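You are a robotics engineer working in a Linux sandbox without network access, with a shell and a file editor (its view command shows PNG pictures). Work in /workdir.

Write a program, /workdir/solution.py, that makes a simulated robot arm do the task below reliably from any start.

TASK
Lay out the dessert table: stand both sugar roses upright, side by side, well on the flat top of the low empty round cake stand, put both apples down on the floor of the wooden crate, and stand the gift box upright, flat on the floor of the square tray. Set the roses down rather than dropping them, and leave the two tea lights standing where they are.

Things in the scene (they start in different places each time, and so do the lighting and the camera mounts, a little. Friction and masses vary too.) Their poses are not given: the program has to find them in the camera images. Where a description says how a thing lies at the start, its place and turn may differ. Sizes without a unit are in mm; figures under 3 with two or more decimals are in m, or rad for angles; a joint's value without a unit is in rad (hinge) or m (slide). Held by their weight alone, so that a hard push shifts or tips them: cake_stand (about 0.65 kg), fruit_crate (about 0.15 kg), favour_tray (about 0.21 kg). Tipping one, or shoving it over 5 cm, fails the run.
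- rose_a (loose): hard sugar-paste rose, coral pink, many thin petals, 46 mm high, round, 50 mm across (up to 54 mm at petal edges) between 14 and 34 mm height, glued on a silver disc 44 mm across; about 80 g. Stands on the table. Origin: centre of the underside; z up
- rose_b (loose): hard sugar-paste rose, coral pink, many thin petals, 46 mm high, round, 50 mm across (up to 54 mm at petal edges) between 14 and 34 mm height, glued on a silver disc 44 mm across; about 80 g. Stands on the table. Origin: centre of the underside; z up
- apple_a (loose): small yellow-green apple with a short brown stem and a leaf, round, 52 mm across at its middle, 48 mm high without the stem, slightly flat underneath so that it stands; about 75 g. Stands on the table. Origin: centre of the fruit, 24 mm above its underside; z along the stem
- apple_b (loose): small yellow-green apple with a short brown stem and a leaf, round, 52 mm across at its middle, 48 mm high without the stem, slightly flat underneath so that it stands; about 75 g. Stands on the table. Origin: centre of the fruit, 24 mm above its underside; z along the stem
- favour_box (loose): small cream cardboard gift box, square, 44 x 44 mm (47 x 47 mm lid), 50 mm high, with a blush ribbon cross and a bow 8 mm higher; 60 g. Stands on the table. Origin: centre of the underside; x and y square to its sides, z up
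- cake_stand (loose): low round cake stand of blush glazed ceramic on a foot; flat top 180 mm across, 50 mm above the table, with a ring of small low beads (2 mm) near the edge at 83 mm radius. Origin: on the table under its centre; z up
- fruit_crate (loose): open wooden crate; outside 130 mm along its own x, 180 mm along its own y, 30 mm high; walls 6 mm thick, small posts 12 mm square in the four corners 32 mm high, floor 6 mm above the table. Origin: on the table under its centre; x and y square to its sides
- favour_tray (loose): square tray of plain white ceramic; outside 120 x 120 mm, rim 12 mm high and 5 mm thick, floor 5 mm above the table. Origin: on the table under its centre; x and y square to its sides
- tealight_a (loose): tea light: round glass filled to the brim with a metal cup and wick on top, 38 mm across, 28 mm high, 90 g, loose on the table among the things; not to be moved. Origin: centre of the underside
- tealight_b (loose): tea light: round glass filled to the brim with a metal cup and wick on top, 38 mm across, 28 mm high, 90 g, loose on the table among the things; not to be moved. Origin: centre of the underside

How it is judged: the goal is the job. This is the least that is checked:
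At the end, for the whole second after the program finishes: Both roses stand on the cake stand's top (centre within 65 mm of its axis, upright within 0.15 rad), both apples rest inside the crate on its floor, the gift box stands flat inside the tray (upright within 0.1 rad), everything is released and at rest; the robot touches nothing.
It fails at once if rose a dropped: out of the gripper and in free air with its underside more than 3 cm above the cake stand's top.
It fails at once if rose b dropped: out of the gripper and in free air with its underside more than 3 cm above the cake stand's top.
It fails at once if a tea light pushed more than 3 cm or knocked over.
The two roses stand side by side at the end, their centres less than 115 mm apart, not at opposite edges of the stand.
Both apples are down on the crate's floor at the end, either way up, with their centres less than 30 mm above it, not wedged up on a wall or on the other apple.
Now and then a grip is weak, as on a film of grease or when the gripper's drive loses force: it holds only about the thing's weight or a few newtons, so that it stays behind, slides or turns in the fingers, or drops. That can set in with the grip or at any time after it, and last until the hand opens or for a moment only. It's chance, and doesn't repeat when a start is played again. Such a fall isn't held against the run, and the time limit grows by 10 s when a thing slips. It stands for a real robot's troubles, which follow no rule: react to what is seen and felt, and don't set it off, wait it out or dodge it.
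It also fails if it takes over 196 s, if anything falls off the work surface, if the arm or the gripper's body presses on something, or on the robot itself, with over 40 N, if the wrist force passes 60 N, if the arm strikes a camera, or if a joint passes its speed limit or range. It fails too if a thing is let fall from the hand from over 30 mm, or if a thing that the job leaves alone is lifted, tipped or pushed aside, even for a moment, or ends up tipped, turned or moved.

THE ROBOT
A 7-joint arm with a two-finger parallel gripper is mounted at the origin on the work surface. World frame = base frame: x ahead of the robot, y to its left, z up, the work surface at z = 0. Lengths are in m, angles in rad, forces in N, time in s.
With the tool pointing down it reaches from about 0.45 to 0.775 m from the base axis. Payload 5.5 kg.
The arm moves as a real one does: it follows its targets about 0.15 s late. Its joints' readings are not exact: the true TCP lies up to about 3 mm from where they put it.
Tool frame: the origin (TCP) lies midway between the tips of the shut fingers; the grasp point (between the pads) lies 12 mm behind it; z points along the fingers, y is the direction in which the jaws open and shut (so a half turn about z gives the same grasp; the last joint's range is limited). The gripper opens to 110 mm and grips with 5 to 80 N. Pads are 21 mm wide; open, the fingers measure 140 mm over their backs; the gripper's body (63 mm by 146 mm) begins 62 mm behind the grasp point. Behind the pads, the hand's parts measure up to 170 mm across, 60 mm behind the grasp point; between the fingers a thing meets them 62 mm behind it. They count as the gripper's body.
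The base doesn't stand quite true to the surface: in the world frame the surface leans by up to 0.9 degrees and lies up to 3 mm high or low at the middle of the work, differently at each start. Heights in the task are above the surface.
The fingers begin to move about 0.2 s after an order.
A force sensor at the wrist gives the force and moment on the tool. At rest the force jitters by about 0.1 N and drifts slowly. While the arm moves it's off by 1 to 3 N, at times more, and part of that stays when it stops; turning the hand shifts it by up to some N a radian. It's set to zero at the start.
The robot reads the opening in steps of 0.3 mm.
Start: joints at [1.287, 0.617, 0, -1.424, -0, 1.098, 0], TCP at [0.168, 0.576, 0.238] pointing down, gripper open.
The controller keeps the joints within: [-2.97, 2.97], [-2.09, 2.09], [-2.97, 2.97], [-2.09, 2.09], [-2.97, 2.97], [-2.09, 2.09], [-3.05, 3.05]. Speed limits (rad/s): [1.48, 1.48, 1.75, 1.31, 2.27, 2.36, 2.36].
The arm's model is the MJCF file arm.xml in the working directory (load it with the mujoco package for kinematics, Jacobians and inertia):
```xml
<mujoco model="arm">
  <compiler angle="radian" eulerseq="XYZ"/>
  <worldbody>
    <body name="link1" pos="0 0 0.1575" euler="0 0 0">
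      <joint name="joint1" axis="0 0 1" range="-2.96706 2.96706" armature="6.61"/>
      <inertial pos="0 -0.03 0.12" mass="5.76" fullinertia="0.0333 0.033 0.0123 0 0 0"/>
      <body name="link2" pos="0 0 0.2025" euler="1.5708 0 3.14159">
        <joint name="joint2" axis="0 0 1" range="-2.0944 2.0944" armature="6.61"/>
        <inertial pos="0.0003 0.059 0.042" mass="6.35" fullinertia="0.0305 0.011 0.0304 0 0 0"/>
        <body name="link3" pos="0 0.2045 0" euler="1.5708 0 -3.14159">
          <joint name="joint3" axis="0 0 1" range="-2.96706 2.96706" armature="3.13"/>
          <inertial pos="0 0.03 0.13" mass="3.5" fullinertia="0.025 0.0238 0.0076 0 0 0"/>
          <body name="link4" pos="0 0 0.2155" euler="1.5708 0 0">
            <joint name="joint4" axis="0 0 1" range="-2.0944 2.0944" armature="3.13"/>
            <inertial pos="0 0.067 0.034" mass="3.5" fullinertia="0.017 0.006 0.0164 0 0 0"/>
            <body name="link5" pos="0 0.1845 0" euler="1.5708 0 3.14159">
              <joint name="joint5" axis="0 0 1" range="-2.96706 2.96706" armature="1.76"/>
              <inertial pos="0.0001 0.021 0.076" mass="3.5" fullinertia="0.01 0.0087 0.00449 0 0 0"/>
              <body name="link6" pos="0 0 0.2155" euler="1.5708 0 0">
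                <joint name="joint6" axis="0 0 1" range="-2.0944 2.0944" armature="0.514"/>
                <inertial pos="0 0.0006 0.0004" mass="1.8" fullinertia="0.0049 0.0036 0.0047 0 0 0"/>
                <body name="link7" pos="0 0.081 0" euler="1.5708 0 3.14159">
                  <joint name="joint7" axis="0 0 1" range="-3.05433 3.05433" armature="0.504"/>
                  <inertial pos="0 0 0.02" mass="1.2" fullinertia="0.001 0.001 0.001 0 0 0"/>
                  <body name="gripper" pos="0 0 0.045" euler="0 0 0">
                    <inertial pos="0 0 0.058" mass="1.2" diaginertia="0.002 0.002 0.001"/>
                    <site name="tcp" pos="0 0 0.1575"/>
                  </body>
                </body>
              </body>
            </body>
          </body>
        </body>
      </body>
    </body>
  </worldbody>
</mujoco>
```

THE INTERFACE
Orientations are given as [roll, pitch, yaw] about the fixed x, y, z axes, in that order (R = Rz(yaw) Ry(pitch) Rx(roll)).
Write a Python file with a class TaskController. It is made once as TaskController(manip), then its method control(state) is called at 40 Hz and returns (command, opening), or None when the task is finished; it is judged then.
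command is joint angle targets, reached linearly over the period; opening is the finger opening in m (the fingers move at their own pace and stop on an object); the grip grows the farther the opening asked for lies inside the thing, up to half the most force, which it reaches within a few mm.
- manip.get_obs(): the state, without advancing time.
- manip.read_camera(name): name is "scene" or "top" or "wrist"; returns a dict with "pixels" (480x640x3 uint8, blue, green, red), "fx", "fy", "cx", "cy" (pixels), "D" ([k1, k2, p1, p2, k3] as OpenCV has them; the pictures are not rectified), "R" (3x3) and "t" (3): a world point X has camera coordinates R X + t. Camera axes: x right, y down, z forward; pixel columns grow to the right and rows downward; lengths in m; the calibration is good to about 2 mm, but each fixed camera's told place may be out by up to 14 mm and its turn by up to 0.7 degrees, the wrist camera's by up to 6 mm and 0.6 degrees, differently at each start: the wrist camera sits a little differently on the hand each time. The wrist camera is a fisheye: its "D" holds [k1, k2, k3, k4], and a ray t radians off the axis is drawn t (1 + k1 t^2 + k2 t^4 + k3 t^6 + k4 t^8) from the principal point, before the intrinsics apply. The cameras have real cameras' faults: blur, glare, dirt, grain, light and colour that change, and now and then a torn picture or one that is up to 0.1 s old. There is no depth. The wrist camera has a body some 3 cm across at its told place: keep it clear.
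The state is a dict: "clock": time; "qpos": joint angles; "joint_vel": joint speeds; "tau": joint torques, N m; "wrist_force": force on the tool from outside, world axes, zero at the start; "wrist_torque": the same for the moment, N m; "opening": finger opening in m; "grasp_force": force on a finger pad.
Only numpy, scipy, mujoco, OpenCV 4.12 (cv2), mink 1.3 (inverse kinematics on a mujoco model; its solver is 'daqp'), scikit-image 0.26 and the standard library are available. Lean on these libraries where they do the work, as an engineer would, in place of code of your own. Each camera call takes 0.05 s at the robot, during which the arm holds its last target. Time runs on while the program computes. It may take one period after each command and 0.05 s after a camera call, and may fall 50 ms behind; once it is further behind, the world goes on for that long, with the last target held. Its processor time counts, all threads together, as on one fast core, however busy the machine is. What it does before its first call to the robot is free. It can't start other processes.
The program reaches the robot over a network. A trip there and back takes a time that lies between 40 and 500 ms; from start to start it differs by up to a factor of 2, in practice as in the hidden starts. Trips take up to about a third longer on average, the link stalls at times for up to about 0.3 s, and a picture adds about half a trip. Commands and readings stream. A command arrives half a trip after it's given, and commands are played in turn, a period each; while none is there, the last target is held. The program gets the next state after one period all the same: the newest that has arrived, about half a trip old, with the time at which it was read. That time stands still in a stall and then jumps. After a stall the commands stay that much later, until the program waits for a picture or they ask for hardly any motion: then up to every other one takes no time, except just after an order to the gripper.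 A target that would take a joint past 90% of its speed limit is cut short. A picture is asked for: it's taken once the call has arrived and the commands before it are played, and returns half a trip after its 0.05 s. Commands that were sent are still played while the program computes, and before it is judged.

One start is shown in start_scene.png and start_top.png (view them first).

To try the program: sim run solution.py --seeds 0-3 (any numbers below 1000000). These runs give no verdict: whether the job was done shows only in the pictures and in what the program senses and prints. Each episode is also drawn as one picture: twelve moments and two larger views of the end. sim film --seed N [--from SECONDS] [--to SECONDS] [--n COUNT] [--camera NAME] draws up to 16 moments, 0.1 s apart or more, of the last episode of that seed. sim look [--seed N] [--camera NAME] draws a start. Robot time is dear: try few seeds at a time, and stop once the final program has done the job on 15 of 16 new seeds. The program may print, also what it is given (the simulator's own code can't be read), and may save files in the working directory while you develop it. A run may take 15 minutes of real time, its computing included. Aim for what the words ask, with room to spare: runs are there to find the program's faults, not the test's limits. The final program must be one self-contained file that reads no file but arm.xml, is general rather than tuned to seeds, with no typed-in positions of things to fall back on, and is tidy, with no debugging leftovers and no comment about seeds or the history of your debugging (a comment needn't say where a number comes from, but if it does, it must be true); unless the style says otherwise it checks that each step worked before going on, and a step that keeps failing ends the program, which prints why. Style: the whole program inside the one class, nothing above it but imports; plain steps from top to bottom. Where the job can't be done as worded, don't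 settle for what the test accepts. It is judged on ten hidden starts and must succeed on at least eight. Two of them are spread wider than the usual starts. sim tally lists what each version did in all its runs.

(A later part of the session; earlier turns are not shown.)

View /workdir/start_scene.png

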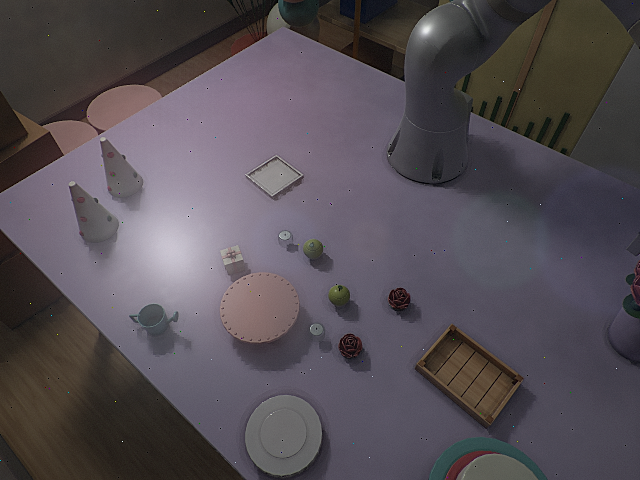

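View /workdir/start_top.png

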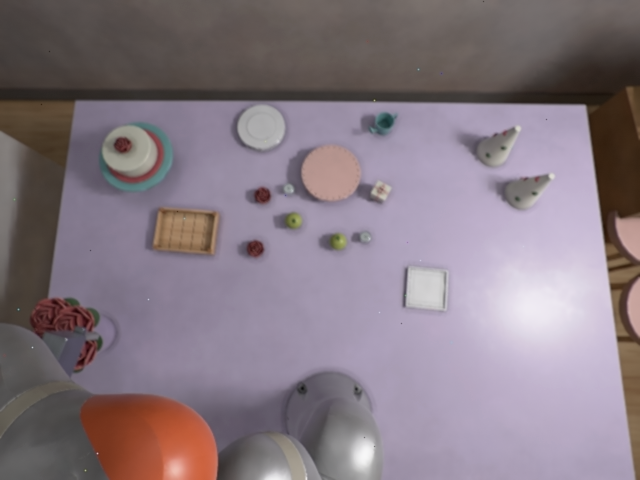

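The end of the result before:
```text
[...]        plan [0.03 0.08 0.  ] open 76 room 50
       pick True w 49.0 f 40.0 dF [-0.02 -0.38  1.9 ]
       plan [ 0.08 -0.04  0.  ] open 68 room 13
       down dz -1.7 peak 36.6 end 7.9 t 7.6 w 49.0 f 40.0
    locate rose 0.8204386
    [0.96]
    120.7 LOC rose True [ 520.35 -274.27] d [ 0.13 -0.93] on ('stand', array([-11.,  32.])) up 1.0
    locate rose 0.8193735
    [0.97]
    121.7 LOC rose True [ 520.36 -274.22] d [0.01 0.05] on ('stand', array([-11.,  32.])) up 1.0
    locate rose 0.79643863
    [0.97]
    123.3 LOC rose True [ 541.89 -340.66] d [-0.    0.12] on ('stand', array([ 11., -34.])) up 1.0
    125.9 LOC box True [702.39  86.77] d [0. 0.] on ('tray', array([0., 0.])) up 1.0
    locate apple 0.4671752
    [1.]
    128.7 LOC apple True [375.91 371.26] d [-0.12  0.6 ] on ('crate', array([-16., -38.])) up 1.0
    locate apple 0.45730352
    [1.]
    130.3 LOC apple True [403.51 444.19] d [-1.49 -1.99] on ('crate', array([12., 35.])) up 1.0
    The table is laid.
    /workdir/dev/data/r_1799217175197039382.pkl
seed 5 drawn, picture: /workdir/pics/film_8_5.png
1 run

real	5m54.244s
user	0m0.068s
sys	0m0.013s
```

View /workdir/pics/film_8_5.png

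```bash
cd /workdir; cat > dev/l.py <<'EOF'
import sys,pickle,glob,cv2,numpy as np
sys.path.insert(0,'.')
from solution import TaskController as T
np.set_printoptions(precision=2,suppress=True,linewidth=170)
f=sorted(glob.glob('dev/data/r_*'))[-1]
rec,log,ev,ce,pl,th=pickle.load(open(f,'rb')); c=T(None); print(ce*1e3,pl*1e3)
seg=[];prev=''
for l in log:
    if l[3]=='down':
        if prev!='down': seg.append([])
        seg[-1].append(l)
    prev=l[3]
for k in (0,1,2,4):
    print('seg',k)
    for i,(st,q,op,tag,pose) in enumerate(seg[k]):
        if (i>len(seg[k])-50 and i%2==0) or i%16==0:
            print(i,'%.2f cmd %.2f meas %.2f F %.2f'%(st['clock'],c.hand_at(q)[0][2]*1e3,c.hand_at(st['qpos'])[0][2]*1e3,st['wrist_force'][2]),'gf %.1f'%st['grasp_force'])
ims=[]
for n,kind,*_ in ev:
    im=rec[n-1][1]['pixels'].astype('f4'); im=np.clip(im*140/np.median(im[150:250,200:440]),0,255).astype('u1')
    ims.append(cv2.resize(im[180:330,230:380],None,fx=2.5,fy=2.5,interpolation=cv2.INTER_CUBIC))
cv2.imwrite('dev/m.png',np.vstack([np.hstack(ims[i:i+5]) for i in (0,5)]))
EOF
python dev/l.py
```

View /workdir/dev/m.png

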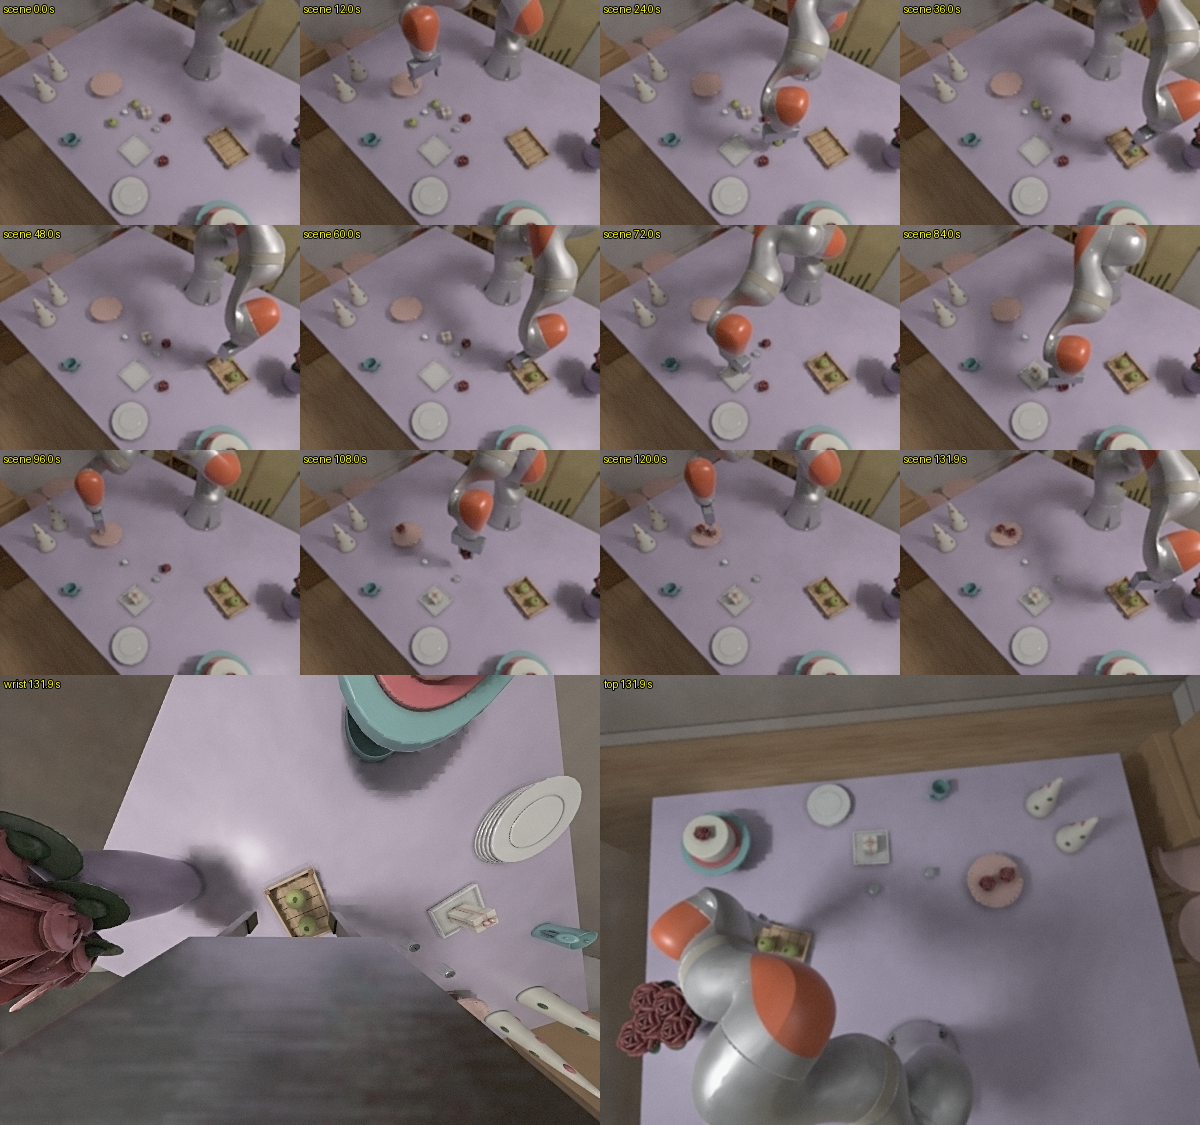

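```text
[-0.84 -0.84  7.86  2.2  -3.91 -0.29] [-0.06  9.68  9.57]
seg 0
0 26.00 cmd 95.30 meas 95.26 F -0.82 gf 40.0
16 26.40 cmd 91.92 meas 95.26 F -0.54 gf 40.0
32 26.80 cmd 87.60 meas 91.10 F -0.84 gf 40.0
48 27.18 cmd 83.14 meas 86.64 F -0.21 gf 40.0
64 27.59 cmd 78.41 meas 81.91 F -0.69 gf 40.0
80 27.98 cmd 73.99 meas 77.49 F -0.36 gf 40.0
96 28.38 cmd 69.47 meas 72.97 F -0.81 gf 40.0
112 28.78 cmd 64.87 meas 68.37 F -0.56 gf 40.0
128 29.20 cmd 60.21 meas 63.71 F -0.71 gf 40.0
144 29.60 cmd 55.45 meas 58.95 F -0.31 gf 40.0
160 29.98 cmd 50.96 meas 54.46 F -0.49 gf 40.0
176 30.38 cmd 46.52 meas 50.02 F -0.45 gf 40.0
192 30.79 cmd 41.82 meas 45.32 F -0.63 gf 40.0
198 30.95 cmd 39.95 meas 43.45 F -0.75 gf 40.0
200 31.01 cmd 39.28 meas 42.74 F -0.51 gf 40.0
202 31.05 cmd 38.82 meas 42.32 F -0.80 gf 40.0
204 31.10 cmd 38.33 meas 41.83 F -0.66 gf 40.0
206 31.15 cmd 37.75 meas 41.25 F -0.06 gf 40.0
208 31.20 cmd 37.13 meas 40.63 F -0.88 gf 40.0
210 31.26 cmd 36.40 meas 39.90 F -0.97 gf 40.0
212 31.29 cmd 36.02 meas 39.52 F -0.32 gf 40.0
214 31.36 cmd 35.29 meas 38.79 F -0.53 gf 40.0
216 31.40 cmd 34.83 meas 38.33 F -0.87 gf 40.0
218 31.44 cmd 34.34 meas 37.84 F -0.44 gf 40.0
220 31.50 cmd 33.67 meas 37.08 F -0.79 gf 40.0
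222 31.55 cmd 32.92 meas 36.41 F -0.59 gf 40.0
224 31.60 cmd 32.92 meas 35.77 F -0.78 gf 40.0
226 31.64 cmd 32.92 meas 35.29 F -0.84 gf 40.0
228 31.70 cmd 32.81 meas 34.61 F -0.06 gf 40.0
230 31.73 cmd 34.21 meas 34.37 F 23.35 gf 40.0
232 31.81 cmd 34.21 meas 34.22 F 38.98 gf 40.0
234 31.85 cmd 34.21 meas 34.18 F 42.43 gf 40.0
236 31.90 cmd 34.21 meas 34.11 F 44.68 gf 40.0
238 31.95 cmd 34.21 meas 34.28 F 27.41 gf 40.0
240 32.00 cmd 34.21 meas 34.39 F 17.91 gf 40.0
242 32.05 cmd 34.21 meas 34.42 F 13.24 gf 40.0
244 32.11 cmd 34.21 meas 34.47 F 10.77 gf 40.0
246 32.14 cmd 34.21 meas 34.45 F 10.19 gf 40.0
seg 1
0 47.48 cmd 112.37 meas 112.34 F -0.56 gf 23.0
16 47.88 cmd 109.37 meas 112.34 F -0.63 gf 23.0
32 48.28 cmd 104.61 meas 108.11 F -0.47 gf 23.0
48 48.67 cmd 99.93 meas 103.43 F -0.86 gf 23.0
64 49.08 cmd 95.35 meas 98.85 F -0.30 gf 23.0
80 49.48 cmd 90.76 meas 94.26 F -0.45 gf 23.0
96 49.87 cmd 86.09 meas 89.59 F -0.50 gf 23.0
112 50.27 cmd 81.33 meas 84.83 F -0.55 gf 23.0
128 50.67 cmd 76.96 meas 80.46 F -0.38 gf 23.0
144 51.08 cmd 72.19 meas 75.69 F -0.86 gf 23.0
160 51.48 cmd 67.72 meas 71.09 F -0.90 gf 23.0
176 51.88 cmd 63.09 meas 66.59 F -0.76 gf 23.0
192 52.27 cmd 58.53 meas 62.03 F -0.86 gf 23.0
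208 52.67 cmd 53.95 meas 57.45 F -1.16 gf 23.0
224 53.08 cmd 49.26 meas 52.76 F -0.50 gf 23.0
240 53.48 cmd 44.82 meas 48.32 F -0.37 gf 23.0
256 53.88 cmd 40.17 meas 43.67 F -0.69 gf 23.0
272 54.26 cmd 38.43 meas 39.85 F -0.61 gf 23.0
288 54.67 cmd 34.78 meas 38.28 F -0.35 gf 23.0
304 55.08 cmd 34.47 meas 34.77 F 2.23 gf 23.0
320 55.48 cmd 34.47 meas 34.27 F -0.71 gf 23.0
336 55.88 cmd 31.68 meas 33.48 F -0.81 gf 23.0
352 56.27 cmd 32.76 meas 32.60 F -0.71 gf 23.0
368 56.67 cmd 30.46 meas 32.26 F 0.12 gf 23.0
384 57.08 cmd 31.74 meas 31.61 F -0.81 gf 23.0
400 57.48 cmd 30.48 meas 30.78 F 2.01 gf 23.0
416 57.87 cmd 30.48 meas 30.38 F -0.64 gf 23.0
432 58.27 cmd 29.53 meas 29.60 F 1.92 gf 23.0
448 58.67 cmd 29.53 meas 29.43 F -0.65 gf 23.0
462 59.02 cmd 28.59 meas 28.53 F 1.72 gf 23.0
464 59.07 cmd 28.59 meas 28.21 F 1.67 gf 23.0
466 59.12 cmd 28.59 meas 27.94 F 2.01 gf 23.0
468 59.13 cmd 28.59 meas 27.89 F 1.95 gf 23.0
470 59.22 cmd 28.59 meas 27.89 F 1.01 gf 40.0
472 59.27 cmd 28.59 meas 28.13 F -0.88 gf 40.0
474 59.33 cmd 28.59 meas 28.40 F -0.82 gf 40.0
476 59.38 cmd 28.59 meas 28.47 F -0.72 gf 40.0
478 59.42 cmd 28.59 meas 28.53 F -0.72 gf 40.0
480 59.48 cmd 27.84 meas 28.58 F -0.60 gf 40.0
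482 59.52 cmd 27.09 meas 28.55 F -0.57 gf 40.0
484 59.56 cmd 26.74 meas 28.54 F -0.64 gf 40.0
486 59.62 cmd 26.74 meas 28.58 F -0.71 gf 40.0
488 59.67 cmd 26.71 meas 28.51 F -0.28 gf 40.0
490 59.73 cmd 26.32 meas 28.12 F -0.27 gf 40.0
492 59.77 cmd 27.44 meas 27.74 F 9.56 gf 40.0
494 59.83 cmd 27.44 meas 27.49 F 19.64 gf 40.0
496 59.87 cmd 27.44 meas 27.43 F 23.62 gf 40.0
498 59.92 cmd 27.44 meas 27.31 F 31.20 gf 39.9
500 59.98 cmd 27.44 meas 27.31 F 26.89 gf 39.9
502 60.01 cmd 27.44 meas 27.40 F 20.43 gf 40.0
504 60.08 cmd 27.44 meas 27.56 F 13.45 gf 40.0
506 60.12 cmd 27.44 meas 27.60 F 11.90 gf 40.0
508 60.18 cmd 27.44 meas 27.65 F 10.94 gf 40.0
seg 2
0 72.41 cmd 71.76 meas 71.71 F -0.47 gf 9.1
16 72.78 cmd 68.76 meas 71.74 F -0.38 gf 9.1
32 73.19 cmd 64.40 meas 67.90 F -0.36 gf 9.1
48 73.60 cmd 59.74 meas 63.24 F -0.45 gf 9.1
64 74.01 cmd 55.19 meas 58.54 F -0.68 gf 9.1
80 74.40 cmd 50.67 meas 54.17 F -0.18 gf 9.1
96 74.79 cmd 47.22 meas 49.73 F -0.79 gf 9.1
112 75.20 cmd 43.14 meas 46.55 F -0.91 gf 9.1
128 75.58 cmd 41.14 meas 42.94 F -0.90 gf 9.1
138 75.86 cmd 39.49 meas 41.29 F -0.48 gf 9.1
140 75.89 cmd 39.29 meas 41.09 F -0.33 gf 9.1
142 75.94 cmd 39.00 meas 40.80 F -0.32 gf 9.1
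144 76.01 cmd 38.58 meas 40.38 F -0.57 gf 9.1
146 76.04 cmd 38.38 meas 40.18 F -0.42 gf 9.1
148 76.10 cmd 38.02 meas 39.82 F -0.67 gf 9.1
150 76.16 cmd 37.63 meas 39.43 F -0.51 gf 9.1
152 76.20 cmd 37.39 meas 39.19 F -0.01 gf 9.1
154 76.25 cmd 37.13 meas 38.93 F 0.86 gf 9.1
156 76.30 cmd 36.85 meas 38.65 F 0.92 gf 9.1
158 76.34 cmd 36.57 meas 38.37 F 0.75 gf 9.1
160 76.40 cmd 36.17 meas 37.97 F 0.97 gf 9.1
162 76.44 cmd 35.91 meas 37.71 F 0.85 gf 9.1
164 76.50 cmd 35.62 meas 37.42 F 0.70 gf 9.1
166 76.56 cmd 35.31 meas 37.11 F 0.88 gf 9.1
168 76.60 cmd 35.04 meas 36.84 F 1.05 gf 9.1
170 76.65 cmd 34.77 meas 36.57 F 1.05 gf 9.1
172 76.70 cmd 34.44 meas 36.24 F 0.95 gf 9.1
174 76.75 cmd 34.14 meas 35.94 F 0.80 gf 9.1
176 76.81 cmd 33.74 meas 35.54 F 0.96 gf 9.1
178 76.84 cmd 33.74 meas 35.39 F 0.84 gf 9.1
180 76.88 cmd 33.74 meas 35.16 F 1.04 gf 9.1
182 76.95 cmd 33.74 meas 34.75 F 0.81 gf 9.1
184 77.00 cmd 33.74 meas 34.43 F 0.74 gf 9.1
seg 4
0 110.36 cmd 142.55 meas 142.50 F -0.77 gf 40.0
16 110.75 cmd 139.55 meas 142.53 F -0.91 gf 40.0
32 111.15 cmd 135.04 meas 138.54 F -0.64 gf 40.0
48 111.55 cmd 130.52 meas 133.91 F -0.57 gf 40.0
64 111.95 cmd 125.62 meas 129.12 F -0.68 gf 40.0
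80 112.33 cmd 121.19 meas 124.69 F -0.69 gf 40.0
96 112.74 cmd 116.52 meas 120.02 F -0.63 gf 40.0
112 113.16 cmd 111.67 meas 115.17 F -1.24 gf 40.0
128 113.56 cmd 107.34 meas 110.55 F -0.92 gf 40.0
144 113.96 cmd 102.41 meas 105.91 F -0.68 gf 40.0
160 114.34 cmd 98.09 meas 101.59 F -0.91 gf 40.0
176 114.76 cmd 93.29 meas 96.79 F -0.76 gf 40.0
192 115.14 cmd 88.90 meas 92.40 F -0.55 gf 40.0
208 115.54 cmd 84.30 meas 87.80 F -1.02 gf 40.0
224 115.96 cmd 79.52 meas 83.02 F -0.54 gf 40.0
240 116.35 cmd 74.99 meas 78.49 F -0.83 gf 40.0
254 116.71 cmd 72.82 meas 74.62 F -0.81 gf 40.0
256 116.75 cmd 72.64 meas 74.44 F -0.82 gf 40.0
258 116.81 cmd 72.44 meas 74.24 F -0.77 gf 40.0
260 116.85 cmd 72.22 meas 74.02 F -0.83 gf 40.0
262 116.90 cmd 71.83 meas 73.63 F -0.61 gf 40.0
264 116.96 cmd 71.41 meas 73.21 F -0.77 gf 40.0
266 116.99 cmd 71.18 meas 72.98 F -0.72 gf 40.0
268 117.05 cmd 70.86 meas 72.66 F -0.43 gf 40.0
270 117.09 cmd 70.62 meas 72.42 F -0.40 gf 40.0
272 117.16 cmd 70.14 meas 71.94 F -0.50 gf 40.0
274 117.20 cmd 69.87 meas 71.67 F -0.93 gf 40.0
276 117.23 cmd 69.69 meas 71.49 F -1.05 gf 40.0
278 117.30 cmd 69.36 meas 71.16 F -0.73 gf 40.0
280 117.35 cmd 69.09 meas 70.89 F -0.51 gf 40.0
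282 117.40 cmd 68.72 meas 70.52 F -0.73 gf 40.0
284 117.44 cmd 68.48 meas 70.28 F 0.62 gf 40.0
286 117.50 cmd 69.89 meas 70.06 F 9.55 gf 40.0
288 117.55 cmd 69.89 meas 70.02 F 19.34 gf 40.0
290 117.58 cmd 69.89 meas 69.96 F 24.25 gf 40.0
292 117.65 cmd 69.89 meas 69.87 F 35.85 gf 40.0
294 117.71 cmd 69.89 meas 69.98 F 21.81 gf 40.0
296 117.75 cmd 69.89 meas 70.04 F 13.81 gf 40.0
298 117.81 cmd 69.89 meas 70.07 F 9.34 gf 40.0
300 117.85 cmd 69.89 meas 70.14 F 7.90 gf 40.0
302 117.91 cmd 69.89 meas 70.16 F 7.11 gf 40.0
```

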